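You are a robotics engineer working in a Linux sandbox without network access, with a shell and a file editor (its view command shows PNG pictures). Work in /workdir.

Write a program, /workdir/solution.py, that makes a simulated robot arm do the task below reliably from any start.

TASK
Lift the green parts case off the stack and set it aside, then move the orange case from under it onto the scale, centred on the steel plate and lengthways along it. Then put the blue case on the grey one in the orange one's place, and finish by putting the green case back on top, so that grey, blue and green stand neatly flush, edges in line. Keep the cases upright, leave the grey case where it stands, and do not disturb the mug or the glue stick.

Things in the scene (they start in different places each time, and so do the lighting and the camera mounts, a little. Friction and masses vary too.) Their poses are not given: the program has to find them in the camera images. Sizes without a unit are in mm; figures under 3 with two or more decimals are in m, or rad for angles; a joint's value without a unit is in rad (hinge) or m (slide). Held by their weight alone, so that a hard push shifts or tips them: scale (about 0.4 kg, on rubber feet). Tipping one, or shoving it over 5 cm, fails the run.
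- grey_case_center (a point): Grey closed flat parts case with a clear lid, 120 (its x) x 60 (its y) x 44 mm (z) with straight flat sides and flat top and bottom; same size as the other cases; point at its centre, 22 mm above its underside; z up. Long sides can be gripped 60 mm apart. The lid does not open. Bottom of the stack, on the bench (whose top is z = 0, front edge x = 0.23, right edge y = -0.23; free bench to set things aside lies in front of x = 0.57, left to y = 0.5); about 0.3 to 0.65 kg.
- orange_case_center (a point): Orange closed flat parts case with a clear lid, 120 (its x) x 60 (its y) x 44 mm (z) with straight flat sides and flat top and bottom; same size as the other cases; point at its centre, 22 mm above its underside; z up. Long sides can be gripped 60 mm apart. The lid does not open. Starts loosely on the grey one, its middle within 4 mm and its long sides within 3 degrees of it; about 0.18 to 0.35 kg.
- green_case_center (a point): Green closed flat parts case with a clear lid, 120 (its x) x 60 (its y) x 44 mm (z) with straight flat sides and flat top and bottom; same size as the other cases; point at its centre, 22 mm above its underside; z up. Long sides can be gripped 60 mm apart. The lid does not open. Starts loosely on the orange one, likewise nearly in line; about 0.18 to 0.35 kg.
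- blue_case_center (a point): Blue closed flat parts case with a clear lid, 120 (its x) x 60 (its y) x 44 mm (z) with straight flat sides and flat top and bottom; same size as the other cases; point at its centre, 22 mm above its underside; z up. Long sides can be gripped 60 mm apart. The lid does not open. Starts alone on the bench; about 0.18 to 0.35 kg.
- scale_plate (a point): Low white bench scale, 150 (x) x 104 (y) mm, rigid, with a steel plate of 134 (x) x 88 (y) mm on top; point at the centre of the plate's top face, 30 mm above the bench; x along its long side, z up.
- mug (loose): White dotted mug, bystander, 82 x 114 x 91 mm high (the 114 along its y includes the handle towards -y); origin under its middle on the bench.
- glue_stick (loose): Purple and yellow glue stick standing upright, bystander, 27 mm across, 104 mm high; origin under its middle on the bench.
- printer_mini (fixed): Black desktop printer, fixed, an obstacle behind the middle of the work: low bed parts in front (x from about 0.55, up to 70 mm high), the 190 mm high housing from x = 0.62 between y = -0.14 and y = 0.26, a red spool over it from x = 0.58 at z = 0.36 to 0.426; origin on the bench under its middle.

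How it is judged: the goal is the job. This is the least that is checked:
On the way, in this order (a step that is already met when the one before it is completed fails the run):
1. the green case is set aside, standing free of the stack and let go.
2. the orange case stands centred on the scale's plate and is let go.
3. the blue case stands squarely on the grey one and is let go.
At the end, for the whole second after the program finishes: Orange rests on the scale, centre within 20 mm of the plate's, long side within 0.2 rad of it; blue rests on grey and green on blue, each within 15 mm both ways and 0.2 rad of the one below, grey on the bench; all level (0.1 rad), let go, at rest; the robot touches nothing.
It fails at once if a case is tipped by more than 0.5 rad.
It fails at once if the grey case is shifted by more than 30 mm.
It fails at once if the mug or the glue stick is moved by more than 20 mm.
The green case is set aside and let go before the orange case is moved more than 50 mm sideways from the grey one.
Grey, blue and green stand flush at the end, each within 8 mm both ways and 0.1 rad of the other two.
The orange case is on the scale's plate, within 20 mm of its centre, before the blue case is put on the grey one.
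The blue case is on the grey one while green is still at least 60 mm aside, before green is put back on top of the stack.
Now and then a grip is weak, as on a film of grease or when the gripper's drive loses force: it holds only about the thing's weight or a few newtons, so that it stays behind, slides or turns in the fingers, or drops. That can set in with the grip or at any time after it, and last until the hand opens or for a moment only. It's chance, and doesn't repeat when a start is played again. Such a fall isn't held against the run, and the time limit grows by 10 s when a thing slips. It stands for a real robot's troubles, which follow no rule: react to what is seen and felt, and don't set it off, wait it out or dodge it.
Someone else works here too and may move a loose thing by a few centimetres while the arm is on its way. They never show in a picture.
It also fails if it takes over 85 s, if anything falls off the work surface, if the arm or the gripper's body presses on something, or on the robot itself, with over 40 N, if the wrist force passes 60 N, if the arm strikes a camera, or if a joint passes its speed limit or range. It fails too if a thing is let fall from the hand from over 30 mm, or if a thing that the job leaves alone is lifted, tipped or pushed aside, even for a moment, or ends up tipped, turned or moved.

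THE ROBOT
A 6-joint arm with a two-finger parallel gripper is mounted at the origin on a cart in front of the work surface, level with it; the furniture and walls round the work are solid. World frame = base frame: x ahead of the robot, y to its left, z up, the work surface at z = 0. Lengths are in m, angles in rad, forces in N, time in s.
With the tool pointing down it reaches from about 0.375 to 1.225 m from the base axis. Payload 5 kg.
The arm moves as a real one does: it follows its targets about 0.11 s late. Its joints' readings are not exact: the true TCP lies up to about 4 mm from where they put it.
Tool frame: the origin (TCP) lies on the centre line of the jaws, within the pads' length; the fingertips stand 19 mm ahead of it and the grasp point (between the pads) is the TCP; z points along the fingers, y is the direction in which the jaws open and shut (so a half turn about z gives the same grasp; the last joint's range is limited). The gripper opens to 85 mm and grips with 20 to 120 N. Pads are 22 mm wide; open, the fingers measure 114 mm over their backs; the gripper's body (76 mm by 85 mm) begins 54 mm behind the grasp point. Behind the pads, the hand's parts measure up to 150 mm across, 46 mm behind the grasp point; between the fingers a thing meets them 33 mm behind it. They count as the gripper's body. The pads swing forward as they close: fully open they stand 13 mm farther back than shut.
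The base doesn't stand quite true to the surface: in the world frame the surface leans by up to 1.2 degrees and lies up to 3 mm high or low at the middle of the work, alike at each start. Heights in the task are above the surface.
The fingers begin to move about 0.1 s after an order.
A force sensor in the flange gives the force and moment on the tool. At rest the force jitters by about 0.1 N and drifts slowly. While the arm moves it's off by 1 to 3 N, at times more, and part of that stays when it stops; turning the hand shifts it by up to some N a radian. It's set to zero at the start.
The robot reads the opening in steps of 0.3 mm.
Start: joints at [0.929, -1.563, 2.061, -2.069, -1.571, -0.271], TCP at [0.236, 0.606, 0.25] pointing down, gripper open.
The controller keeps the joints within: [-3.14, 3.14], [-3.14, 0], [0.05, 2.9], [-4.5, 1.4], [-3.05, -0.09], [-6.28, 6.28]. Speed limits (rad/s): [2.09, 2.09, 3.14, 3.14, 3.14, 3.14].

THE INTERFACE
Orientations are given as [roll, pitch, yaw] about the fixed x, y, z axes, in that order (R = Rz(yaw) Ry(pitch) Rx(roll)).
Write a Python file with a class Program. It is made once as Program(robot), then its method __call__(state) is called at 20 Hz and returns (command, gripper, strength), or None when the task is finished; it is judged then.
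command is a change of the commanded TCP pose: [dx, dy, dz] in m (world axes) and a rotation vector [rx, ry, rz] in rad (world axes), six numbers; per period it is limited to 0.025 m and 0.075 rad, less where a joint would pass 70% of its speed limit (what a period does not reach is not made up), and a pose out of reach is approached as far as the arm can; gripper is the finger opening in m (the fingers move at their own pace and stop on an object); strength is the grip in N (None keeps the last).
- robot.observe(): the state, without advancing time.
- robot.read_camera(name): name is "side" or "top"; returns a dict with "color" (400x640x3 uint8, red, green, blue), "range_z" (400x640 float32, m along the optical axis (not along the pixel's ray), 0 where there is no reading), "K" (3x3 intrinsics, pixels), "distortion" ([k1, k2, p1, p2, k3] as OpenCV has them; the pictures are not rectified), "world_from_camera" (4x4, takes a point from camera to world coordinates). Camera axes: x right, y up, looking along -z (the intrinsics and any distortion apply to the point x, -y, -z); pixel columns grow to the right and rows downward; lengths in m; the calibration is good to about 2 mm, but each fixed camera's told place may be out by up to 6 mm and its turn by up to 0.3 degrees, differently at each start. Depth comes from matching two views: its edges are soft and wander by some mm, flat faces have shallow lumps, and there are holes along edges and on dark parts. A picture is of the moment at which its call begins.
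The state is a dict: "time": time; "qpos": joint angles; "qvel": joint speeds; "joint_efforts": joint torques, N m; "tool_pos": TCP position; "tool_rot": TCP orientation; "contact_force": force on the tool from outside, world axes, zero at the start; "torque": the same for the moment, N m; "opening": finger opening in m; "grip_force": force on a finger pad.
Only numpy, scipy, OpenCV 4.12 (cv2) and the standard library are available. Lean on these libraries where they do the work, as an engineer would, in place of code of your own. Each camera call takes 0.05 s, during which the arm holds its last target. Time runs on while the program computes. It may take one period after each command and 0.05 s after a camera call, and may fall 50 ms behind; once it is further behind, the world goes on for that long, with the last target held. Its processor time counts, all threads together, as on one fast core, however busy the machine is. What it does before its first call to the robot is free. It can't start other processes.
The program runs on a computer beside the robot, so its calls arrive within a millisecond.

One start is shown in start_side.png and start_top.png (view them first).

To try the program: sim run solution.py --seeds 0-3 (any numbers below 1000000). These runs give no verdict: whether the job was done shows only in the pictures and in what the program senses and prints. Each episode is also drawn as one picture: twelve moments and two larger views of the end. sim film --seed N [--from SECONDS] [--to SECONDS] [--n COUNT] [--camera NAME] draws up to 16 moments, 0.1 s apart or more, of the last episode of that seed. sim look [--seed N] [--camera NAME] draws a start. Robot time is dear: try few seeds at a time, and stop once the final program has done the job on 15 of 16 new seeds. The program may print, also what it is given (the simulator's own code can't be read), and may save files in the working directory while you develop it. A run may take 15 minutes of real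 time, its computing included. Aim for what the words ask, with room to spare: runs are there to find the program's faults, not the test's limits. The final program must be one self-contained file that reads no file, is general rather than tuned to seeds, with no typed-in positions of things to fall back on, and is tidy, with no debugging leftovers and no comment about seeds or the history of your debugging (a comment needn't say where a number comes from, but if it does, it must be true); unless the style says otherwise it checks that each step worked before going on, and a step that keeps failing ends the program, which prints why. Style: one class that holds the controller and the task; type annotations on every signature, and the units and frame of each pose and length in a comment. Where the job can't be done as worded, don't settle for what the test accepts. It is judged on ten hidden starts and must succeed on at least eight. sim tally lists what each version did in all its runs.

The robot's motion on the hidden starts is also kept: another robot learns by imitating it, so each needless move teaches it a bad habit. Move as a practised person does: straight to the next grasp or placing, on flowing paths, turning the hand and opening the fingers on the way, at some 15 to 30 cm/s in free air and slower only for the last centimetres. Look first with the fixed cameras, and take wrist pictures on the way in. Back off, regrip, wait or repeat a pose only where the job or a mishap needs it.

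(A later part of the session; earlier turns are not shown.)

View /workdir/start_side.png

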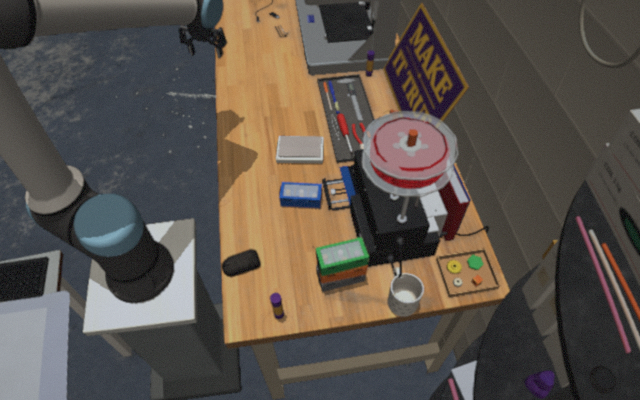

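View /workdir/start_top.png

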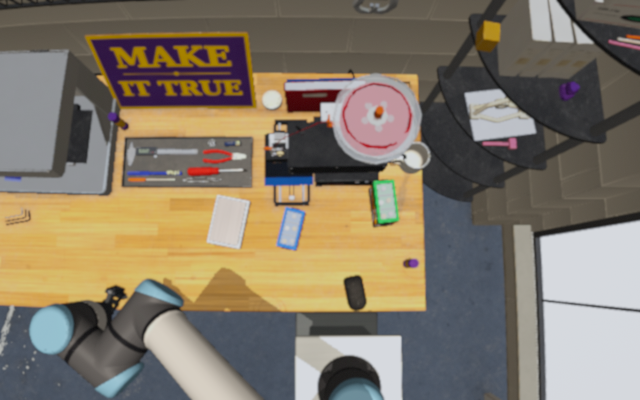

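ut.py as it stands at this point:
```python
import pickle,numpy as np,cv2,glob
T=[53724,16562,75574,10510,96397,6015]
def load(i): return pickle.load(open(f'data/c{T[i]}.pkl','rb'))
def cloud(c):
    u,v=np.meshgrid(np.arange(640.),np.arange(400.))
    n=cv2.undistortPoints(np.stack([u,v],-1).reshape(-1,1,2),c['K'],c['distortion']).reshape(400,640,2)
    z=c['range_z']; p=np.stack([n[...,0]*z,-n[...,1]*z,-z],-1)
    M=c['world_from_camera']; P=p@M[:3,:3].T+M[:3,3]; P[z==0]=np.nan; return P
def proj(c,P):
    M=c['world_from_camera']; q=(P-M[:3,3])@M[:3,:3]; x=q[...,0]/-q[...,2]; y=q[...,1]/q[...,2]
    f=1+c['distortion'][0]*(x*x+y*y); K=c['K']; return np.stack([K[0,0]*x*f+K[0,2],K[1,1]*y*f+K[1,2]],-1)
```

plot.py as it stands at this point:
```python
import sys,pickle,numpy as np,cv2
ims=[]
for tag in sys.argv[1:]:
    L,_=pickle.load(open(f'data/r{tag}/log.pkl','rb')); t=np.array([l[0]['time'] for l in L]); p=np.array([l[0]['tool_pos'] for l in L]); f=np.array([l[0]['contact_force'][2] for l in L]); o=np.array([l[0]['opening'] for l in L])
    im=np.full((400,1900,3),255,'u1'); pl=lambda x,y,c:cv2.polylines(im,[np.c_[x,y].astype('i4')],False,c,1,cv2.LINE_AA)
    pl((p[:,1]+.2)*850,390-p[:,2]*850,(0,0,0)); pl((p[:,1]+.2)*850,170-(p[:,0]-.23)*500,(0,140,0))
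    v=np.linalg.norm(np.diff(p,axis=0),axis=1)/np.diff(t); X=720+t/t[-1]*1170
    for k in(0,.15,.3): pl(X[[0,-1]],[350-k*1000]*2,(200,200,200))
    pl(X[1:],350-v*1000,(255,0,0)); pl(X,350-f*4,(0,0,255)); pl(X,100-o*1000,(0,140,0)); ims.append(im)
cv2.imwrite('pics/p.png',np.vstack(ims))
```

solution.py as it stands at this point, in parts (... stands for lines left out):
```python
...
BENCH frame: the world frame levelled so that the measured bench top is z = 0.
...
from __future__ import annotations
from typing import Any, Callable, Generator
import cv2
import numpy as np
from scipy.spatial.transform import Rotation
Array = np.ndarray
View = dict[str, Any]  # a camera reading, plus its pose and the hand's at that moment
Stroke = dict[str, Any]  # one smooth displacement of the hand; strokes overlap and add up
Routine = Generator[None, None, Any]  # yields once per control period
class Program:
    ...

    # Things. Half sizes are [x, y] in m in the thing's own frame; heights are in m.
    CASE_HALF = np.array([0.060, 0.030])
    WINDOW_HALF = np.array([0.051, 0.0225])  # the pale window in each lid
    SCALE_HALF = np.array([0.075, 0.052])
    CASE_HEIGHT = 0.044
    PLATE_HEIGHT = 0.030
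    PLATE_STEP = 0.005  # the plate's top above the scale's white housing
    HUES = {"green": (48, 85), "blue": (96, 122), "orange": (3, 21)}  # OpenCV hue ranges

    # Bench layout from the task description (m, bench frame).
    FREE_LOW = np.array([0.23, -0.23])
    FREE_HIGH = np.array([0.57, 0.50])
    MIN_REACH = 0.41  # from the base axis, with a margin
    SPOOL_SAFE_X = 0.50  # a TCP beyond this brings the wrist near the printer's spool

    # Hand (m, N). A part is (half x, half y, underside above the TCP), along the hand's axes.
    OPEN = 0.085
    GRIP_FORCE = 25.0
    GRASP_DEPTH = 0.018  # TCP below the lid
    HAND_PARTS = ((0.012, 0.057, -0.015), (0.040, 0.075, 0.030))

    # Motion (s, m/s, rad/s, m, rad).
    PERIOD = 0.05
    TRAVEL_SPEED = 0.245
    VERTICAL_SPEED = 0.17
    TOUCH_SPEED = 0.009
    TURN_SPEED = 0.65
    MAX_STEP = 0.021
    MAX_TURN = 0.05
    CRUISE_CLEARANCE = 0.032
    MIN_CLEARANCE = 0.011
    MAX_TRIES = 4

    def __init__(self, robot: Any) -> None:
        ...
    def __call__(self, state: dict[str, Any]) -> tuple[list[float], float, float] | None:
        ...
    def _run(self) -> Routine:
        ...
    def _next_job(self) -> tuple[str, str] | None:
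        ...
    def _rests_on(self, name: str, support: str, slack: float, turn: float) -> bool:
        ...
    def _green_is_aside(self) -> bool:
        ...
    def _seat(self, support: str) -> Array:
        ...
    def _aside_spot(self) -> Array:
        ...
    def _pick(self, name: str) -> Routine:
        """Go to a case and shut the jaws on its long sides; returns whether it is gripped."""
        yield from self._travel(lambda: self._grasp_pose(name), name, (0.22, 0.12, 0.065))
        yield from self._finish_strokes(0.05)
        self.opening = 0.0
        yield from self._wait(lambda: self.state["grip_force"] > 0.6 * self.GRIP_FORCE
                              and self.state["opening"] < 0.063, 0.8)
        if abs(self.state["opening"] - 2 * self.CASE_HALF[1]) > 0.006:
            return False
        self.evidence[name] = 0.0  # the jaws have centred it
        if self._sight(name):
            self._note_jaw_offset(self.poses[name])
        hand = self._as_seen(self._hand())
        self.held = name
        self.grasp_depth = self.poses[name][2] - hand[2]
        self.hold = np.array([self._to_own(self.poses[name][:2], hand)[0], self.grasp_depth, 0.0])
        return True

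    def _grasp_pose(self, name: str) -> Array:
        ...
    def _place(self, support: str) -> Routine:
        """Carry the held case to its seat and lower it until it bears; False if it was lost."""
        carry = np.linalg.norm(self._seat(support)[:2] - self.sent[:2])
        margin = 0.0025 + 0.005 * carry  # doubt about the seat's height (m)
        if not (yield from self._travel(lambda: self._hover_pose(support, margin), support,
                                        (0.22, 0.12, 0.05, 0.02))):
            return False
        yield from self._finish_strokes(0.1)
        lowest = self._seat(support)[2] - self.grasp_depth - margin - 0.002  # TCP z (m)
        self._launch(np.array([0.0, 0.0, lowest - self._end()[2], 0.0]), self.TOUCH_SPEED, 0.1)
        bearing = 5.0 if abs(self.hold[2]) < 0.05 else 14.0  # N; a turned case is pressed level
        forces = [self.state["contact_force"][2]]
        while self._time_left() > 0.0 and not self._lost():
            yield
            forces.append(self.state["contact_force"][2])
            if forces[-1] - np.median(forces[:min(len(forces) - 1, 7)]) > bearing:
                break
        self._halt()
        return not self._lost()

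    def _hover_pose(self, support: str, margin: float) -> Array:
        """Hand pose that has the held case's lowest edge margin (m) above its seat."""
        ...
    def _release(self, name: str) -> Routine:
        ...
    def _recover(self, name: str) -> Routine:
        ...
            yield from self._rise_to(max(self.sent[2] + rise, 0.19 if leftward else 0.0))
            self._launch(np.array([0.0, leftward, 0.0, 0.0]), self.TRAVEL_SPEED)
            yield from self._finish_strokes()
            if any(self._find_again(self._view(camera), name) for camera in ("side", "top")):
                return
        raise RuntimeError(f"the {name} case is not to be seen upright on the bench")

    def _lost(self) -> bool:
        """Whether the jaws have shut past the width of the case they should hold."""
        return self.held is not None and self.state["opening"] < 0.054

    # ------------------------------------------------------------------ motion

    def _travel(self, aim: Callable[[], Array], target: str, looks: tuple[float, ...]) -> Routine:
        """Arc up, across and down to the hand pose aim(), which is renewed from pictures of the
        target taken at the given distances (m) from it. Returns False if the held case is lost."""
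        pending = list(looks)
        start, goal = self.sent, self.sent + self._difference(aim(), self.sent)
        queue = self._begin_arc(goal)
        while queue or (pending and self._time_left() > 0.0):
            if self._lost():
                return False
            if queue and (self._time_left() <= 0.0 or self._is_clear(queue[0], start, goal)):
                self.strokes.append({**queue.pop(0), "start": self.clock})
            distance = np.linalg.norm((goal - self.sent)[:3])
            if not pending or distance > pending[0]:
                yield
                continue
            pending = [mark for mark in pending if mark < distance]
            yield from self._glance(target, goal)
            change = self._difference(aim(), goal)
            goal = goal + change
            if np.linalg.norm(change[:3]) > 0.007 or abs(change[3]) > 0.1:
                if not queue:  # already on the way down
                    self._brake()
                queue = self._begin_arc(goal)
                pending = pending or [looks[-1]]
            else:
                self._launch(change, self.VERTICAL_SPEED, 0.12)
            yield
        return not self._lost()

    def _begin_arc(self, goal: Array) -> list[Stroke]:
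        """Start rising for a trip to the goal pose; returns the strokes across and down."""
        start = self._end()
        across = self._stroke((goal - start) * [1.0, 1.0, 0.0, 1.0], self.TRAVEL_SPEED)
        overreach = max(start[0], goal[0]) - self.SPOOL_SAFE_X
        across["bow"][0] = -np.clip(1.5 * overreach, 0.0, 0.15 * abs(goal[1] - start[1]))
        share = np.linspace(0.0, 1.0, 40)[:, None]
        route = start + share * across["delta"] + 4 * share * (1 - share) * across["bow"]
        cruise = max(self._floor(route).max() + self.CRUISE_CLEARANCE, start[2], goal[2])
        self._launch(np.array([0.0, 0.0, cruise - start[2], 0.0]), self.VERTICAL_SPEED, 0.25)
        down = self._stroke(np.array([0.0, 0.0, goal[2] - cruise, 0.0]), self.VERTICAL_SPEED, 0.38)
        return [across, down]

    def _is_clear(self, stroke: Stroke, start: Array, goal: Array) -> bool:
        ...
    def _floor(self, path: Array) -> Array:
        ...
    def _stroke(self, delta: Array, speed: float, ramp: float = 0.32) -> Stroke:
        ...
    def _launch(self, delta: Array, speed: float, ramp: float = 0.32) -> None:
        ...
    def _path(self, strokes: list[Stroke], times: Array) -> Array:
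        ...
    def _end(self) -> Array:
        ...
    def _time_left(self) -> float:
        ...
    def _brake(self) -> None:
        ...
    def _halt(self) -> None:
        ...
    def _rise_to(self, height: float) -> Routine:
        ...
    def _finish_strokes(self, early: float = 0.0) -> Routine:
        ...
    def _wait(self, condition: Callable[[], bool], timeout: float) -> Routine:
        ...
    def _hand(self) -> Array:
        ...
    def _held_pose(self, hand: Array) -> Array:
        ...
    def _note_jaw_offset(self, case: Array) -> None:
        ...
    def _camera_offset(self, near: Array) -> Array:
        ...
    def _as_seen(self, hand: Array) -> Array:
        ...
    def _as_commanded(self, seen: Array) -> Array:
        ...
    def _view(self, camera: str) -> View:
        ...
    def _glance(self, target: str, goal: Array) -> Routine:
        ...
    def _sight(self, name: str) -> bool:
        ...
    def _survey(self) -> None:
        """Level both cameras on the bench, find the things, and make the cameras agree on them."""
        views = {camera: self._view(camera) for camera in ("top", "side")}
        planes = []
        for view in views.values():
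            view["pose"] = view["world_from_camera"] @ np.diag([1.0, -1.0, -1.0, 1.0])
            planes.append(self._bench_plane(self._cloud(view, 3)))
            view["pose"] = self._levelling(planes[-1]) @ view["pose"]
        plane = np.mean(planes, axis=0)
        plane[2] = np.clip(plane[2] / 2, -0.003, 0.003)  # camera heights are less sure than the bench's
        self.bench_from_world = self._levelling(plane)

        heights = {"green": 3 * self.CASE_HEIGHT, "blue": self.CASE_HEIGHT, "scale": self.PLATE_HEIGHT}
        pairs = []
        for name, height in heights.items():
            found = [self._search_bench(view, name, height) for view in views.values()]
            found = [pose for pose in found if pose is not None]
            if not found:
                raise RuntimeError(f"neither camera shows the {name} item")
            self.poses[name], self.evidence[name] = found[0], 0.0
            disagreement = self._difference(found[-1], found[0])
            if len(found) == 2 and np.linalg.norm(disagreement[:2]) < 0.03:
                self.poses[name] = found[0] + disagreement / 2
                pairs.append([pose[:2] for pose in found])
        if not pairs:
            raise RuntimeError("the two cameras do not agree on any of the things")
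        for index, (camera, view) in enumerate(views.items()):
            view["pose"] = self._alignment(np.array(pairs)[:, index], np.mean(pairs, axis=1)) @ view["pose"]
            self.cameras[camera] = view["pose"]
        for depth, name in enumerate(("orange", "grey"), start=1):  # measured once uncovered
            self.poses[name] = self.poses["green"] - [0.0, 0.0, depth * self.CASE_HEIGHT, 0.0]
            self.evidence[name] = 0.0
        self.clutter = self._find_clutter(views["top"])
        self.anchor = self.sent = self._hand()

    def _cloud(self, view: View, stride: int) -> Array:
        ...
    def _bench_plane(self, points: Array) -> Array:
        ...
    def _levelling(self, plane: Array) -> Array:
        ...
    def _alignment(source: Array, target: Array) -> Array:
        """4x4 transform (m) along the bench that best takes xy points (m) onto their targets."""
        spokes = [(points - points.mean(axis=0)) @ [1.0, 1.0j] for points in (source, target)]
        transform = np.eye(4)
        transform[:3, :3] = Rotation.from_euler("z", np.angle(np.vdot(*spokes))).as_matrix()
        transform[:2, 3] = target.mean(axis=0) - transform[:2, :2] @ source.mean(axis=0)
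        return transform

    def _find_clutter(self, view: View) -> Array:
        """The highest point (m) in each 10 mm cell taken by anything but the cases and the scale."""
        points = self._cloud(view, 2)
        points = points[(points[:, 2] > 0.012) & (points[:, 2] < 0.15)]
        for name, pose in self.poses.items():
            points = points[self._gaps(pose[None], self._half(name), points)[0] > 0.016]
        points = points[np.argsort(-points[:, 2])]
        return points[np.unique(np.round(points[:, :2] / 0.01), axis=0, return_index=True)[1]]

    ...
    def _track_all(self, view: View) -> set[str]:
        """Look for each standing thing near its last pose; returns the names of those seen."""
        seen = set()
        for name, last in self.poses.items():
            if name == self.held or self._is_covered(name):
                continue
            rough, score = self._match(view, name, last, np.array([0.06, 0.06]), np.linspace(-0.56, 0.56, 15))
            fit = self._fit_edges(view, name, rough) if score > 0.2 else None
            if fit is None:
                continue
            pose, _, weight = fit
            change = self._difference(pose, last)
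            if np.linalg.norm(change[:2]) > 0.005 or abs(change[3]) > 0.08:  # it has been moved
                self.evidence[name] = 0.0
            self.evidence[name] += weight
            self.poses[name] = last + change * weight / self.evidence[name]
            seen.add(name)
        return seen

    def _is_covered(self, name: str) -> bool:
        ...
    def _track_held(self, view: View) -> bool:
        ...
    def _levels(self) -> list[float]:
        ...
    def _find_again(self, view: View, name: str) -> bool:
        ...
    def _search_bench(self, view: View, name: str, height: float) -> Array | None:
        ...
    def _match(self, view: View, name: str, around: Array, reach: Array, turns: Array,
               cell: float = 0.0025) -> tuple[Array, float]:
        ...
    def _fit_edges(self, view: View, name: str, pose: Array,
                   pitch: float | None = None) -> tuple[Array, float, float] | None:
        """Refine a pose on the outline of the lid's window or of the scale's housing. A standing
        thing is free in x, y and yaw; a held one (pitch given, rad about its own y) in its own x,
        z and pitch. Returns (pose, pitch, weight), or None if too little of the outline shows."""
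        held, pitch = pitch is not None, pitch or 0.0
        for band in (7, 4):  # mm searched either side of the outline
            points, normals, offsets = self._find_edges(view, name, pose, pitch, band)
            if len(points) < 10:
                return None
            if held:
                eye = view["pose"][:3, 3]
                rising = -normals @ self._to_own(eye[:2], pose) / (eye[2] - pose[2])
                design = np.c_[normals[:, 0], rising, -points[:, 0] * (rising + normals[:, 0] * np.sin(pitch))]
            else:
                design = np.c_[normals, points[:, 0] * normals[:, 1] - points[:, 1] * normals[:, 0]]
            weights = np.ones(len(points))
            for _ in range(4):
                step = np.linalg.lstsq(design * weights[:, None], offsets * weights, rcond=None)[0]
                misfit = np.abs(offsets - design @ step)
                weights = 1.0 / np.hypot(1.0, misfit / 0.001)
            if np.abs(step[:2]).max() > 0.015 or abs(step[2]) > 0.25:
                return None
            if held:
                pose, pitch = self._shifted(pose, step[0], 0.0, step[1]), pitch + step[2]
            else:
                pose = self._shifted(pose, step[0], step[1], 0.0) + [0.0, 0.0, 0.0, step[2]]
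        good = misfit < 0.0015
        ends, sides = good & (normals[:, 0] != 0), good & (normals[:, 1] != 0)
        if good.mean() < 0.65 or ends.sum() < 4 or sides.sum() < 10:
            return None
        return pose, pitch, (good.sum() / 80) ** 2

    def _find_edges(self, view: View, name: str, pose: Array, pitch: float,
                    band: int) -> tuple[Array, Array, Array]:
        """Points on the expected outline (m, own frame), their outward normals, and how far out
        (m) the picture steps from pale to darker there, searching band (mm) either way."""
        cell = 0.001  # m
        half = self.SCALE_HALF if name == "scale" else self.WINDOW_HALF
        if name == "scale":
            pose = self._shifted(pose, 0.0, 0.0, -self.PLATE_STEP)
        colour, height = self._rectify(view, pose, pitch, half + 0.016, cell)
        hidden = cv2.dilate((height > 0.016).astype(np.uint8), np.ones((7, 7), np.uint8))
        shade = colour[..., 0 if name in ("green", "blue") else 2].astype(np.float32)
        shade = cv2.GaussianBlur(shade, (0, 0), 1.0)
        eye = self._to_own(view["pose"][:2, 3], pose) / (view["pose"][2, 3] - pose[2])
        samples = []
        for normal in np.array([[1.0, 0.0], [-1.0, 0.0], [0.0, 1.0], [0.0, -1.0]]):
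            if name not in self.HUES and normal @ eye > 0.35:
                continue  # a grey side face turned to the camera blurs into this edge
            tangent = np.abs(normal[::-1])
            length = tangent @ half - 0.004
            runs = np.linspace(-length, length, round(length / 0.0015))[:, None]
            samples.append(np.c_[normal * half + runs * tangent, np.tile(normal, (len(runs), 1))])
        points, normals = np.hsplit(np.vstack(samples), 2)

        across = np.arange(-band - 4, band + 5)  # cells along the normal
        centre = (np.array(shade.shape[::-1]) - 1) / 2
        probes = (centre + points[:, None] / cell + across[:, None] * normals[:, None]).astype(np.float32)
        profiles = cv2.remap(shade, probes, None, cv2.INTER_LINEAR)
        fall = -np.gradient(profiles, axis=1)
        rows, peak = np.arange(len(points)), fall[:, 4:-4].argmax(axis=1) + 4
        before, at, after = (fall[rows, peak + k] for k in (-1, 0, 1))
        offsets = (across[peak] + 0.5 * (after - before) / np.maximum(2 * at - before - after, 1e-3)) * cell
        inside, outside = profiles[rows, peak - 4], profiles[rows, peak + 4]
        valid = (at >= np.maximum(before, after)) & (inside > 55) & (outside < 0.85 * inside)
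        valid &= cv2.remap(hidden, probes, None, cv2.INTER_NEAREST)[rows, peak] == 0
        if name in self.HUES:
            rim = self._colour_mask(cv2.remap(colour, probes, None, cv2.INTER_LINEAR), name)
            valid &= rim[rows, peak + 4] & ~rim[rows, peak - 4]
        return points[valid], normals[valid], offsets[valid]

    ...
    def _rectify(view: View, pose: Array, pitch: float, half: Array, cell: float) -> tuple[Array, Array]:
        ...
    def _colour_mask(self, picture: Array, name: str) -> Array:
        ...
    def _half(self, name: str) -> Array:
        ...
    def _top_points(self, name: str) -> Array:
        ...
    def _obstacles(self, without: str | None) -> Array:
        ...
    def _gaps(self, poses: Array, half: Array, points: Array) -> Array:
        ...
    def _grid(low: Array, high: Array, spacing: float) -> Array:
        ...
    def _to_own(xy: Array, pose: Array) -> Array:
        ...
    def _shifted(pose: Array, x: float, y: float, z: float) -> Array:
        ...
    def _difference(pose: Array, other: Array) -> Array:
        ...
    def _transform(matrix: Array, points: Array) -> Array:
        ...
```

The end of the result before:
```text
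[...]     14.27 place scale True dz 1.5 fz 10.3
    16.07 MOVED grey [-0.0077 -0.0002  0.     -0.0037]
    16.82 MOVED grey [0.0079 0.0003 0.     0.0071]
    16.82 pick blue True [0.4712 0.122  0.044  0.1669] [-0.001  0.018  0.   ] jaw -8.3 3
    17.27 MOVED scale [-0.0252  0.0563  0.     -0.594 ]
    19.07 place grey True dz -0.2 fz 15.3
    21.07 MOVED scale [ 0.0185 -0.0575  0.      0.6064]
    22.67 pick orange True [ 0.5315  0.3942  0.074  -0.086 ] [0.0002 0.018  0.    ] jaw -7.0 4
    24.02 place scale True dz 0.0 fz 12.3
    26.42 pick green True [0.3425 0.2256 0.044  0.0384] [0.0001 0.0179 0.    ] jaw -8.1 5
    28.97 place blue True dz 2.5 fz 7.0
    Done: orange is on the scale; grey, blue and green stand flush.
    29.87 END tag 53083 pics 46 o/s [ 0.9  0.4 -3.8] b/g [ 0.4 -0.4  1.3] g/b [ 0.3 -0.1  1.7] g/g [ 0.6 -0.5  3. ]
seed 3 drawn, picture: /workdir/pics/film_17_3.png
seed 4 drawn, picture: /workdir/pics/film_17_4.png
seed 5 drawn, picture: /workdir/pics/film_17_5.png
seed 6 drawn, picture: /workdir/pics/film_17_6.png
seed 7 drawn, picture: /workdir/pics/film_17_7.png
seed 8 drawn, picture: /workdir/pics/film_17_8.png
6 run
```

```bash
cd /workdir; cat > rep.py <<'E'
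from ut import *
import solution,os
np.set_printoptions(precision=4,suppress=True,linewidth=200,legacy='1.25')
class Rb:
    def observe(s): return s.st
    def read_camera(s,n): return {k:v for k,v in s.f[n].items() if k not in('pose','hand')}
def run(tag):
    L,poses=pickle.load(open(f'data/r{tag}/log.pkl','rb')); F=sum((pickle.load(open(f,'rb')) for f in sorted(glob.glob(f'data/r{tag}/f*.pkl'))),[])
    r=Rb(); r.st=L[0][0]; r.f={'top':F[0][2],'side':F[1][2]}; p=solution.Program(r); p._survey(); return p,L,F,poses
TAGS=[53724,16562,75574,10510,96397,6015,88936,26559,53083]
E
cat > a1.py <<'E'
from rep import *
p,L,F,fin=run(53083); ims=[]
for t,c,v,poses,held,hold in F[2:]:
    if not 11<t<22: continue
    for n in('grey','scale'):
        ro,sc=p._match(v,n,fin[n],np.array([.06,.06]),np.linspace(-.56,.56,15)); f=p._fit_edges(v,n,ro)
        if f and sc>.2:
            d=p._difference(f[0],fin[n]); print(round(t,2),c,n,round(sc,2),p._difference(ro,fin[n]),d,round(f[2],2))
            if np.linalg.norm(d[:2])>.004:
                col,h=p._rectify(v,fin[n],0,np.array([.12,.1]),.0008); hh=cv2.applyColorMap(np.nan_to_num(np.clip(h/.1+.5,0,1)*255).astype('u1'),cv2.COLORMAP_TURBO); im=np.vstack([col[::-1,:,::-1],hh[::-1]]); cv2.putText(im,f'{t:.2f} {c} {n}',(3,15),0,.6,(255,255,255),2); ims.append(im)
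cv2.imwrite('pics/a.png',np.hstack(ims))
for tag in TAGS:
    p,L,F,fin=run(tag); out=[]
    for c in('top','side'):
        v=p._view(c)
        col,h=p._rectify(v,np.array([.42,-.23,0,0]),0,np.array([.15,.03]),.001); f=col[...,0].astype(float); g=np.gradient(cv2.blur(f,(15,3)),axis=0).argmax(0); out.append(np.mean(np.sort(g)[75:225])-30)
        col,h=p._rectify(v,np.array([.23,.1,0,0]),0,np.array([.03,.3]),.001); f=col[...,0].astype(float); g=np.gradient(cv2.blur(f,(3,15)),axis=1).argmax(1); out.append(np.mean(np.sort(g)[150:450])-30)
    k=[i for i,f in enumerate(F) if f[4]=='green'][0]; h=F[k-1][2]['hand']; jaw=p._to_own(F[k][3]['green'][:2],h)[1]
    W=[]
    for c in('top','side'):
        v=p._view(c); v['pose']=v['world_from_camera']@np.diag([1,-1,-1,1.]); W.append(p._bench_plane(p._cloud(v,3)))
    print(tag,'edge y,x top; y,x side',np.round(out,1),'jaw',round(jaw*1e3,1),h[:2],np.mean(W,0))
p,L,F,fin=run(26559)
for st,s,h,o in L:
    if 16.9<st['time']<17.8 or 19<st['time']<19.7: print(round(st['time'],2),st['tool_pos'],st['contact_force'].round(1),round(st['opening'],4),round(st['grip_force'],1))
E
python3 a1.py
```

View /workdir/pics/a.png

```text
12.02 top scale 0.9 [ 0.0015 -0.0127  0.      0.    ] [-0.     -0.0126  0.     -0.0075] 3.9
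12.42 top scale 0.62 [ 0.01   -0.0008  0.      0.    ] [ 0.0067  0.0011  0.     -0.0124] 1.53
13.12 side grey 0.88 [ 0.0001 -0.0025  0.      0.    ] [ 0.0003 -0.0007  0.      0.0003] 0.2
14.42 side grey 0.89 [ 0.0001 -0.0025  0.      0.    ] [-0.0003 -0.0007  0.      0.0081] 0.23
15.27 side grey 0.9 [ 0.0001 -0.0025  0.      0.    ] [-0.0004 -0.0008  0.      0.0032] 0.19
15.77 side grey 0.88 [ 0.0001 -0.0025  0.      0.    ] [-0.0004 -0.0006  0.      0.0025] 0.26
16.07 side grey 0.85 [-0.0024 -0.0026  0.      0.    ] [-0.0081 -0.0009  0.      0.0007] 0.23
16.82 side grey 0.86 [ 0.0001 -0.005   0.      0.    ] [-0.0001 -0.0006  0.      0.0095] 0.23
17.27 side grey 0.88 [ 0.0001 -0.005   0.      0.    ] [-0.0007 -0.0008  0.     -0.0014] 0.26
17.27 side scale 0.26 [-0.0202  0.0571  0.     -0.48  ] [-0.0187  0.0575  0.     -0.5997] 0.07
17.67 side grey 0.87 [ 0.0001 -0.005   0.      0.    ] [ 0.0005 -0.0008  0.     -0.002 ] 0.2
17.97 side grey 0.87 [ 0.0001 -0.0025  0.      0.    ] [ 0.0005  0.0012  0.     -0.0034] 0.42
21.07 top scale 0.58 [0. 0. 0. 0.] [0.     0.     0.     0.0001] 2.72
53724 edge y,x top; y,x side [-4.8 -5.1 -4.  -5. ] jaw -2.2 [ 0.5044 -0.0898] [-0.0032 -0.0057  0.0028]
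16562 edge y,x top; y,x side [-5.  -6.9 -4.  -6.4] jaw -0.2 [0.4745 0.1455] [-0.0061 -0.0055 -0.0018]
75574 edge y,x top; y,x side [-5.9 -1.  -2.   1.7] jaw 1.2 [0.4738 0.1529] [-0.0027 -0.0041  0.0011]
10510 edge y,x top; y,x side [-10.2  -4.5 -10.   -3.8] jaw -5.0 [0.4705 0.1452] [-0.0042 -0.0103 -0.0017]
96397 edge y,x top; y,x side [-10.7 -10.8  -6.   -8.2] jaw -7.8 [0.5258 0.37  ] [-0.0041 -0.0054  0.0016]
6015 edge y,x top; y,x side [-9.1 -8.3 -6.  -6.9] jaw -3.7 [0.4651 0.1654] [-0.003  -0.0049  0.0002]
88936 edge y,x top; y,x side [-5.  -2.3 -6.  -3. ] jaw -2.3 [ 0.5442 -0.0877] [-0.0023 -0.008   0.0022]
26559 edge y,x top; y,x side [-7.5 -6.4 -4.6 -6.6] jaw -0.3 [0.4816 0.1618] [ 0.0029 -0.0059 -0.0034]
53083 edge y,x top; y,x side [-12.8  -6.8 -11.1  -5.3] jaw -7.9 [ 0.4803 -0.1205] [-0.0048 -0.0082  0.0016]
16.93 [0.3305 0.3054 0.029 ] [-1.4 -4.  -0.8] 0.0849 0.0
16.98 [0.3305 0.3053 0.026 ] [-1.  -4.5 -0.7] 0.0849 0.0
17.02 [0.3305 0.3053 0.0243] [-0.5 -4.6 -0.1] 0.0849 0.0
17.07 [0.3305 0.3053 0.0235] [-0.4 -4.1  0.1] 0.0849 0.0
17.12 [0.3305 0.3054 0.0232] [-0.5 -4.2  0.1] 0.0794 0.0
17.18 [0.3306 0.3054 0.0231] [-0.9 -4.5  0.3] 0.0729 0.0
17.23 [0.3306 0.3054 0.0231] [-1.1 -4.   0.5] 0.0658 0.0
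17.27 [0.3307 0.3054 0.0231] [-5.1 -7.6 15.7] 0.0598 24.0
17.38 [0.3308 0.3054 0.0232] [-1.4 -4.9  4. ] 0.0598 26.2
17.43 [0.3307 0.3054 0.0233] [-0.5 -4.7 -3.6] 0.0596 27.7
17.48 [0.3304 0.3053 0.024 ] [-1.2 -5.5 -4.8] 0.0596 27.7
17.52 [0.3303 0.3053 0.0262] [-0.9 -4.8 -6.3] 0.0596 27.8
17.57 [0.3302 0.3052 0.0304] [-0.5 -4.4 -5.3] 0.0596 27.8
17.62 [0.3303 0.3051 0.0367] [-0.5 -4.4 -6.2] 0.0596 27.8
17.73 [0.3327 0.3036 0.0522] [-2.1 -2.4 -5. ] 0.0596 27.8
17.77 [0.3354 0.3007 0.0597] [-2.3 -1.3 -5.5] 0.0596 27.8
19.02 [0.4816 0.1637 0.1194] [-0.7 -4.9 -3.4] 0.0596 37.0
19.07 [0.4816 0.1637 0.119 ] [-1.  -4.6 -3.3] 0.0596 37.0
19.12 [0.4817 0.1637 0.1186] [-0.4 -5.1 -3.5] 0.0596 37.0
19.18 [0.4817 0.1637 0.1182] [-0.4 -4.6 -3.6] 0.0596 37.0
19.23 [0.4817 0.1637 0.1178] [-0.4 -4.8 -3.3] 0.0596 37.0
19.27 [0.4817 0.1637 0.1173] [-0.8 -5.1 -2.6] 0.0596 37.0
19.32 [0.4817 0.1637 0.1169] [-0.4 -4.4 -3. ] 0.0596 37.0
19.38 [0.4817 0.1637 0.1164] [-0.6 -4.3 -3. ] 0.0596 37.0
19.43 [0.4817 0.1637 0.1159] [-1.  -4.7 -3.5] 0.0596 37.0
19.48 [0.4817 0.1637 0.1155] [-2.4 -4.3  4.4] 0.0596 37.9
19.52 [0.482  0.1636 0.1154] [-5.9 -4.  11.5] 0.0596 38.9
19.57 [0.4821 0.1637 0.1155] [-2.5 -4.   5.6] 0.0596 38.0
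19.62 [0.482  0.1637 0.1155] [-1.1 -4.5  0. ] 0.0653 0.0
```

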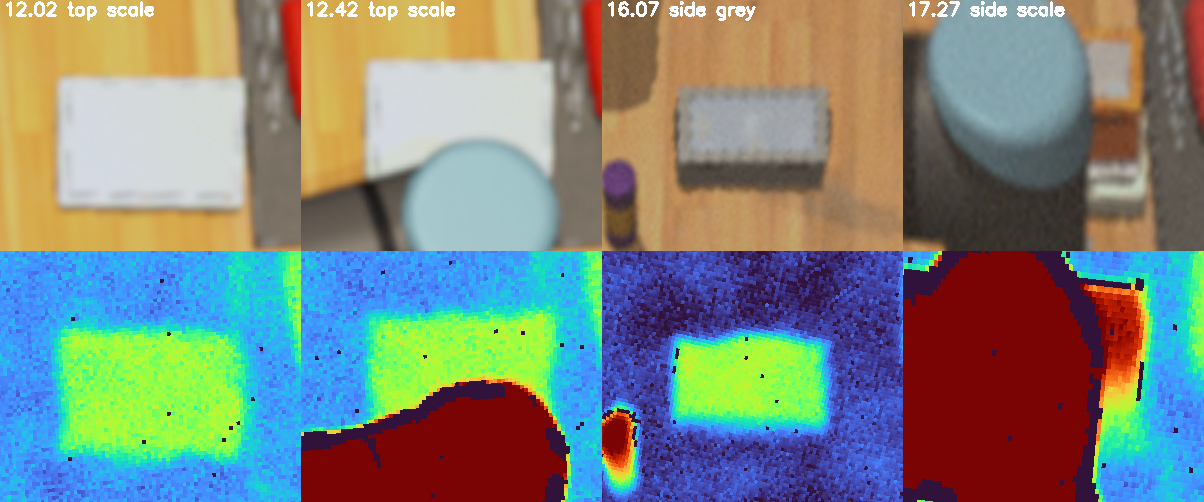

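```bash
cd /workdir; cat > a2.py <<'E'
from rep import *
p,L,F,fin=run(26559)
for st,s,h,o in L:
    if 17.7<st['time']<19: print(round(st['time'],2),st['tool_pos'],st['contact_force'].round(1),st['torque'].round(2),round(st['opening'],4),round(st['grip_force'],1))
for tag in (26559,6015,88936,16562,53083):
    p,L,F,fin=run(tag); print(tag,[(round(b[0]['time'],2),round(b[0]['grip_force'],1)) for a,b in zip(L,L[1:]) if a[2] and b[2] and abs(a[0]['grip_force']-b[0]['grip_force'])>1.2])
E
python3 a2.py
```

```text
17.73 [0.3327 0.3036 0.0522] [-2.1 -2.4 -5. ] [ 0.2   0.23 -0.04] 0.0596 27.8
17.77 [0.3354 0.3007 0.0597] [-2.3 -1.3 -5.5] [ 0.14  0.35 -0.04] 0.0596 27.8
17.82 [0.3406 0.296  0.0684] [-0.9 -3.5 -5.5] [ 0.11  0.24 -0.04] 0.0596 27.8
17.88 [0.3476 0.2898 0.0772] [-2.1 -3.6 -5.4] [ 0.04  0.18 -0.04] 0.0596 27.8
17.93 [0.3556 0.2825 0.0859] [-0.  -3.1 -3.9] [-0.02  0.09 -0.04] 0.0596 27.8
17.98 [0.3642 0.2746 0.0945] [ 1.1 -4.2 -3.8] [-0.06  0.06 -0.04] 0.0596 27.8
18.02 [0.373  0.2665 0.1031] [ 0.6 -4.9 -2.1] [-0.07  0.05 -0.04] 0.0596 27.8
18.07 [0.3818 0.2582 0.1117] [ 0.1 -3.7 -3.1] [-0.08  0.04 -0.03] 0.0596 27.8
18.12 [0.3909 0.2497 0.1203] [-2.9 -2.  -3. ] [ 0.24  0.18 -0.03] 0.0596 26.5
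18.23 [0.409  0.2333 0.1351] [-0.1 -3.1 -0.5] [ 0.12  0.11 -0.03] 0.0596 36.9
18.27 [0.4168 0.2256 0.139 ] [-2.7 -5.2 -2.2] [-0.02  0.18 -0.04] 0.0596 36.9
18.32 [0.4259 0.217  0.1417] [-2.2 -3.8 -1.8] [-0.09  0.01 -0.04] 0.0596 36.9
18.38 [0.435  0.2084 0.1429] [-1.7 -3.  -3. ] [-0.1  -0.   -0.04] 0.0596 36.9
18.43 [0.444  0.1998 0.143 ] [-2.3 -3.1 -1.6] [ 0.08  0.23 -0.04] 0.0596 36.9
18.52 [0.4611 0.1835 0.1409] [-0.7 -3.  -1.3] [-0.06  0.02 -0.04] 0.0596 36.9
18.57 [0.4677 0.1772 0.1389] [-1.1 -4.1 -3.5] [-0.15 -0.01 -0.04] 0.0596 37.0
18.68 [0.4776 0.1676 0.1342] [ 0.5 -4.8 -3.2] [-0.27 -0.15 -0.04] 0.0596 37.0
18.73 [0.4798 0.1656 0.1316] [-0.4 -5.1 -2.7] [-0.21 -0.13 -0.04] 0.0596 37.0
18.77 [0.4809 0.1645 0.1285] [-0.  -4.8 -3.5] [-0.16 -0.07 -0.04] 0.0596 37.0
18.82 [0.4813 0.164  0.1256] [-0.  -4.1 -2.3] [-0.12 -0.01 -0.04] 0.0596 37.0
18.88 [0.4815 0.1638 0.1231] [-0.7 -4.4 -3.3] [-0.1   0.   -0.05] 0.0596 37.0
18.93 [0.4815 0.1637 0.1213] [-1.  -4.3 -2.4] [-0.1   0.01 -0.04] 0.0596 37.0
18.98 [0.4816 0.1637 0.1201] [-1.1 -4.4 -3.7] [-0.1   0.02 -0.04] 0.0596 37.0
26559 [(3.27, 28.4), (7.62, 27.7), (13.12, 28.4), (17.38, 26.2), (17.43, 27.7), (18.12, 26.5), (18.23, 36.9)]
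6015 [(3.23, 28.0), (7.23, 27.9), (12.88, 27.8), (16.88, 27.3), (17.03, 30.5)]
88936 [(4.33, 28.8), (8.57, 28.1), (14.22, 27.4), (14.43, 29.4), (18.73, 27.2)]
16562 [(3.12, 28.7), (7.22, 28.7), (12.88, 28.3), (13.53, 30.8), (17.07, 27.2)]
53083 [(4.32, 29.2), (10.52, 28.3), (16.92, 28.0), (22.77, 27.0), (26.52, 25.4), (26.57, 27.6), (26.67, 30.8)]
```

```bash
cd /workdir; cat > ed.py <<'E'
s=open('solution.py').read()
def rp(a,b):
    global s
    assert s.count(a)==1,(s.count(a),a); s=s.replace(a,b)
def between(a,b,new):
    global s
    i=s.index(a); j=s.index(b,i); s=s[:i]+new+s[j:]
def save(): open('solution.py','w').write(s)
E
cat > e1.py <<'E'
from ed import *
rp("GRIP_FORCE = 25.0","GRIP_FORCE = 40.0")
rp("""    # Bench layout from the task description (m, bench frame).
    FREE_LOW = np.array([0.23, -0.23])
    FREE_HIGH = np.array([0.57, 0.50])
""","""    # The fixed bench (m, bench frame).
    FREE_LOW = np.array([0.23, -0.23])  # corners of its free area
    FREE_HIGH = np.array([0.57, 0.50])
    BENCH_CORNER = np.array([0.226, -0.234])  # x of its front edge and y of its right edge
""")
rp("    TOUCH_SPEED = 0.009\n","    TOUCH_SPEED = 0.009\n    BENCH_TOUCH_SPEED = 0.006  # the bench gives less than a case or the scale\n")
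# camera registration
rp("""            self.cameras[camera] = view["pose"]
""","""            self.cameras[camera] = view["pose"]
        drift = np.mean([self._corner_error(view) for view in views.values()], axis=0)
        for view in views.values():
            view["pose"][:2, 3] -= drift
        for pose in self.poses.values():
            pose[:2] -= drift
""")
rp('''find the things, and make the cameras agree on them."""''','''find the things, and make the cameras agree with each
        other on them and with the robot on the bench's edges."""''')
rp("    def _find_clutter(",'''    def _corner_error(self, view: View) -> Array:
        """Where the view shows the bench's front and right edges less where they are ([x, y], m)."""
        middle, error = (self.FREE_LOW + self.FREE_HIGH) / 2, []
        for pose, length, sign in (([self.BENCH_CORNER[0], middle[1], 0.0, np.pi / 2], 0.3, -1),
                                   ([middle[0], self.BENCH_CORNER[1], 0.0, 0.0], 0.15, 1)):
            strip, _ = self._rectify(view, np.array(pose), 0.0, np.array([length, 0.025]), 0.001)
            red = cv2.blur(strip[..., 0].astype(np.float32), (15, 3))
            edge = (sign * np.gradient(red, axis=0)).argmax(axis=0) - (len(red) - 1) / 2  # mm
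            error.append(sign * np.median(edge) * 0.001)
        return np.clip(error, -0.010, 0.010)

    def _find_clutter(''')
# tracking
between("            rough, score = self._match(view, name, last,","            self.evidence[name] += weight",'''            fit = self._fit_edges(view, name, last)
            if fit is None or fit[2] < 0.7:
                rough, score = self._match(view, name, last, np.array([0.06, 0.06]), np.linspace(-0.56, 0.56, 15))
                rival = self._fit_edges(view, name, rough) if score > 0.3 else None
                if rival is not None and rival[2] > max(0.15, 1.5 * fit[2] if fit else 0.0):
                    fit = rival
            if fit is None:
                continue
            pose, _, weight = fit
            change = self._difference(pose, last)
            if np.linalg.norm(change[:2]) > 0.005 or abs(change[3]) > 0.08:
                if weight < 0.15 and self.evidence[name] > 0.0:
                    continue  # too little of it shows to believe that it has been moved
                self.evidence[name] = 0.0
''')
between('''        """Points on the expected outline''',"        across = np.arange(-band",'''        """Points on the expected outline (m, own frame), their outward normals, and how far out
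        (m) the picture has its edge there, searching band (mm) either way. The outline is a coloured
        case's window, or the silhouette of the grey case or the scale against the wood."""
        cell = 0.001  # m
        coloured = name in self.HUES
        half = self.WINDOW_HALF if coloured else self._half(name)
        if name == "scale":
            pose = self._shifted(pose, 0.0, 0.0, -self.PLATE_STEP)
        wall = 0.0 if coloured else pose[2] - (self.SCALE_FEET if name == "scale" else 0.0)
        foot = wall * self._to_own(view["pose"][:2, 3], pose) / view["pose"][2, 3]  # parallax of its base (m)
        colour, height = self._rectify(view, pose, pitch, half + np.abs(foot) + 0.016, cell)
        hidden = cv2.dilate((height > 0.016).astype(np.uint8), np.ones((7, 7), np.uint8))
        red, _, blue = cv2.split(cv2.GaussianBlur(colour.astype(np.float32), (0, 0), 1.0))
        shade = blue - red if not coloured else blue if name == "orange" else red  # falls outwards
        samples = []
        for normal in np.array([[1.0, 0.0], [-1.0, 0.0], [0.0, 1.0], [0.0, -1.0]]):
            tangent = np.abs(normal[::-1])
            length = tangent @ half - 0.004
            runs = np.linspace(-length, length, round(length / 0.0015))[:, None]
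            edge = normal * half + runs * tangent + foot * (normal @ foot > 0.0)
            samples.append(np.c_[edge, np.tile(normal, (len(runs), 1))])
        points, normals = np.hsplit(np.vstack(samples), 2)

''')
between("        valid = (at >= np.max","        return points[valid]",'''        valid = (at >= np.maximum(before, after)) & (cv2.remap(hidden, probes, None, cv2.INTER_NEAREST)[rows, peak] == 0)
        if coloured:
            rim = self._colour_mask(cv2.remap(colour, probes, None, cv2.INTER_LINEAR), name)
            valid &= (inside > 55) & (outside < 0.85 * inside) & rim[rows, peak + 4] & ~rim[rows, peak - 4]
        else:
            valid &= (inside - outside > 20) & (inside > 0.5 * outside)
''')
rp("    PLATE_STEP = 0.005  # the plate's top above the scale's white housing\n","    PLATE_STEP = 0.005  # the plate's top above the scale's white housing\n    SCALE_FEET = 0.003\n")
rp("on the outline of the lid's window or of the scale's housing. A standing\n        thing is free in x, y and yaw; a held one (pitch given, rad about its own y) in its own x,\n        z and pitch. Returns (pose, pitch, weight), or None if too little of the outline shows.",
   "on the thing's outline. A standing thing is free in x, y and yaw; a held\n        one (pitch given, rad about its own y) in its own x, z and pitch. Returns (pose, pitch,\n        weight), the weight about 1 for a whole lid, or None if too little of the outline shows.")
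# force guard, weak grip, regrip in place
between("        yield from self._travel(lambda: self._grasp_pose","        self.evidence[name] = 0.0  # the jaws",'''        yield from self._travel(lambda: self._grasp_pose(name), name, (0.22, 0.12, 0.065), 0.05)
        if self._bumped():
            return False
        self.opening = 0.0
        yield from self._wait(lambda: self._grips_firmly() or self.state["opening"] < 0.054, 0.7)
        if not self._grips_firmly():
            return False
''')
between("        if not (yield from self._travel(lambda: self._hover","        bearing =",'''        yield from self._travel(lambda: self._hover_pose(support, margin), support, (0.22, 0.12, 0.05, 0.02), 0.1)
        if self._lost() or self._bumped():
            return False
        lowest = self._seat(support)[2] - self.grasp_depth - margin - 0.002  # TCP z (m)
        speed = self.BENCH_TOUCH_SPEED if support == "bench" else self.TOUCH_SPEED
        self._launch(np.array([0.0, 0.0, lowest - self._end()[2], 0.0]), speed, 0.1)
''')
rp("    def _lost(self)",'''    def _grips_firmly(self) -> bool:
        """Whether the jaws press on something as wide as a case."""
        return (self.state["grip_force"] > 0.6 * self.GRIP_FORCE
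                and abs(self.state["opening"] - 2 * self.CASE_HALF[1]) < 0.003)

    def _bumped(self) -> bool:
        """Whether something pushes up on the hand or its load."""
        return self.state["contact_force"][2] > 12.0  # N

    def _lost(self)''')
between("    def _travel(","            if queue and (self._time_left",'''    def _travel(self, aim: Callable[[], Array], target: str, looks: tuple[float, ...], early: float) -> Routine:
        """Arc up, across and down to the hand pose aim(), which is renewed from pictures of the
        target taken at the given distances (m) from it. Ends early (s) before the arrival, or at
        once if the held case is lost or the hand comes down on something."""
        pending = list(looks)
        start, goal = self.sent, self.sent + self._difference(aim(), self.sent)
        queue = self._begin_arc(goal)
        while queue or self._time_left() > early:
            if self._lost():
                return
            if not queue and self._bumped():
                self._halt()
                return
''')
rp("            yield\n        return not self._lost()\n\n    def _begin_arc","            yield\n\n    def _begin_arc")
rp('''        self._launch(np.array([0.0, 0.0, cruise - start[2]''','''        nudge = np.abs(np.r_[self._to_own(goal[:2], start), goal[3] - start[3]])  # m, m, rad
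        if self.held is None and np.all(nudge < [0.03, 0.007, 0.1]):  # the jaws are already in line
            cruise = max(start[2], goal[2])
        self._launch(np.array([0.0, 0.0, cruise - start[2]''')
save()
E
python3 e1.py; cat > a3.py <<'E'
from rep import *
import sys
for tag in [int(a) for a in sys.argv[1:]] or TAGS:
    p,L,F,fin=run(tag); sh=p.cameras['top'][:2,3]-F[0][2]['pose'][:2,3]; print(tag,'shift',sh)
    for n in('grey','scale'):
        R={'top':[],'side':[]}
        for t,c,v,poses,held,hold in F[2:]:
            p.poses=dict(poses); p.held=held
            if p._is_covered(n): continue
            p.poses={n:fin[n]}; p.evidence={n:1e-6}
            if p._track_all(v): R[c].append(np.r_[p._difference(p.poses[n],fin[n])[[0,1,3]]*1e3,p.evidence[n]])
        for c in R:
            if R[c]: a=np.array(R[c]); print('   ',n,c,len(a),'med',np.median(a,0).round(1),'min',a.min(0).round(1),'max',a.max(0).round(1))
E
python3 a3.py
```

```text
53724 shift [0.0008 0.0003]
    grey top 2 med [ 2.2 -1.3  6.1  1.2] min [ 2.2 -1.3  5.5  1.2] max [ 2.2 -1.3  6.7  1.3]
    grey side 5 med [-0.2  0.9  0.7  0.7] min [ -0.3   0.8 -25.3   0.5] max [0.6 3.5 6.8 0.8]
    scale top 4 med [ 0.6  0.8 -1.   3.8] min [ 0.1  0.8 -2.4  1.3] max [ 0.6  1.4 -0.6  3.9]
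    scale side 22 med [-0.9  0.5  1.3  1.1] min [ -1.7  -3.7 -14.4   0.1] max [ 2.1  4.2 60.5  2.5]
16562 shift [0.0024 0.0007]
    grey top 1 med [ 0.4 -0.8 -7.3  0.1] min [ 0.4 -0.8 -7.3  0.1] max [ 0.4 -0.8 -7.3  0.1]
    grey side 6 med [  1.3   2.7 -10.7   0.2] min [  1.    1.2 -27.4   0.1] max [ 3.1  4.1 -1.7  1. ]
    scale top 4 med [ 0.1  0.8 -1.6  3.4] min [ 0.1  0.8 -1.7  3.1] max [ 0.1  0.8 -1.   3.9]
    scale side 30 med [-0.1  4.2  2.4  1.7] min [-0.2 -0.7 -1.2  1.4] max [0.3 4.2 4.2 1.8]
75574 shift [-0.0047  0.0001]
    grey top 1 med [-0.3 -1.8 -4.4  0.1] min [-0.3 -1.8 -4.4  0.1] max [-0.3 -1.8 -4.4  0.1]
    grey side 4 med [ -1.5   2.8 -13.6   0.6] min [ -2.   -0.5 -78.5   0.1] max [ -0.5   3.5 -11.1   1. ]
    scale top 4 med [ 0.7 -1.2 -2.7  2.6] min [-15.8  -1.3  -4.3   2.3] max [ 0.8  6.7 -1.5  2.8]
    scale side 33 med [ 1.1  4.3 -2.9  1.8] min [-16.8   0.3  -9.2   1.3] max [1.3 8.9 3.  1.9]
10510 shift [-0.0002  0.0066]
    grey side 6 med [ 2.2  3.  28.6  0.7] min [1.7 1.8 8.1 0.1] max [ 2.6  3.8 52.1  1.4]
    scale top 3 med [ 0.7  0.2 -0.5  3.7] min [ 0.7  0.2 -1.   3.6] max [ 0.7  0.2 -0.2  3.9]
    scale side 20 med [ 1.   2.7 -3.2  1.7] min [ 0.8  1.9 -6.   1.1] max [ 1.5  2.8 -1.   1.8]
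96397 shift [0.0053 0.005 ]
    grey top 1 med [ 1.2  2.  37.2  0.5] min [ 1.2  2.  37.2  0.5] max [ 1.2  2.  37.2  0.5]
    grey side 7 med [ 0.6  4.3 34.7  0.3] min [ -0.3   2.1 -27.6   0.2] max [ 1.4  5.4 63.1  0.9]
    scale top 5 med [ 0.5 -0.5  3.1  3.4] min [ 0.4 -0.7  1.8  0.3] max [ 0.5 -0.5  3.4  3.9]
    scale side 19 med [ 0.3  4.3 -2.   1.7] min [-0.2  4.2 -8.4  1.3] max [0.4 4.8 1.3 1.9]
6015 shift [0.0034 0.0038]
    grey side 2 med [-0.5  2.2 23.5  0.6] min [-0.5  0.3 20.4  0.5] max [-0.5  4.2 26.7  0.7]
    scale top 5 med [ 0.7 -0.8  0.5  3.8] min [ 0.7 -0.8 -0.1  3.7] max [ 0.8 -0.8  1.1  3.9]
    scale side 22 med [0.8 4.8 0.3 1. ] min [ 0.2 -0.1 -0.9  1. ] max [0.9 4.8 5.6 1.5]
88936 shift [-0.0012  0.0006]
    grey top 2 med [ 3.1  1.4 -2.9  1.2] min [ 3.1  1.4 -3.3  1.2] max [ 3.1  1.4 -2.5  1.3]
    grey side 1 med [4.7 6.2 3.2 0.4] min [4.7 6.2 3.2 0.4] max [4.7 6.2 3.2 0.4]
    scale top 4 med [0.5 1.5 2.4 3.5] min [-0.   0.6 -0.1  1.1] max [0.6 1.6 3.2 3.6]
    scale side 22 med [-0.8  4.6 -0.4  1. ] min [ -1.9   0.9 -18.6   0.4] max [ 0.   6.8 11.3  1.7]
26559 shift [0.0022 0.0024]
    grey top 1 med [ 2.7 -0.5 -9.2  0.4] min [ 2.7 -0.5 -9.2  0.4] max [ 2.7 -0.5 -9.2  0.4]
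    grey side 6 med [ -1.4   2.6 -11.9   0.6] min [ -1.7   1.5 -17.2   0.1] max [-0.9  4.  -5.   0.8]
    scale top 4 med [ 1.2 -0.1  6.8  3.7] min [ 1.1 -0.1  6.2  3.5] max [ 1.2 -0.1  7.1  3.9]
    scale side 33 med [ 0.1  3.9 -6.4  1.3] min [-0.7 -0.4 -9.2  1.2] max [ 0.4  3.9 17.   1.7]
53083 shift [0.0018 0.0077]
    grey top 2 med [ 1.7 -1.1 -1.5  1.3] min [ 1.7 -1.1 -1.7  1.2] max [ 1.8 -1.1 -1.3  1.3]
    grey side 11 med [ 2.   1.  -0.4  1.3] min [ 1.8  0.9 -3.1  0.4] max [2.3 3.4 7.1 1.3]
    scale top 6 med [  1.   -5.3 -11.5   2.8] min [  0.7 -11.2 -13.1   0.2] max [ 7.7  1.3 -1.7  3.2]
    scale side 34 med [-0.3  2.1  3.9  0.7] min [ -3.  -11.7 -15.7   0.1] max [ 1.   5.  41.6  1.8]
```

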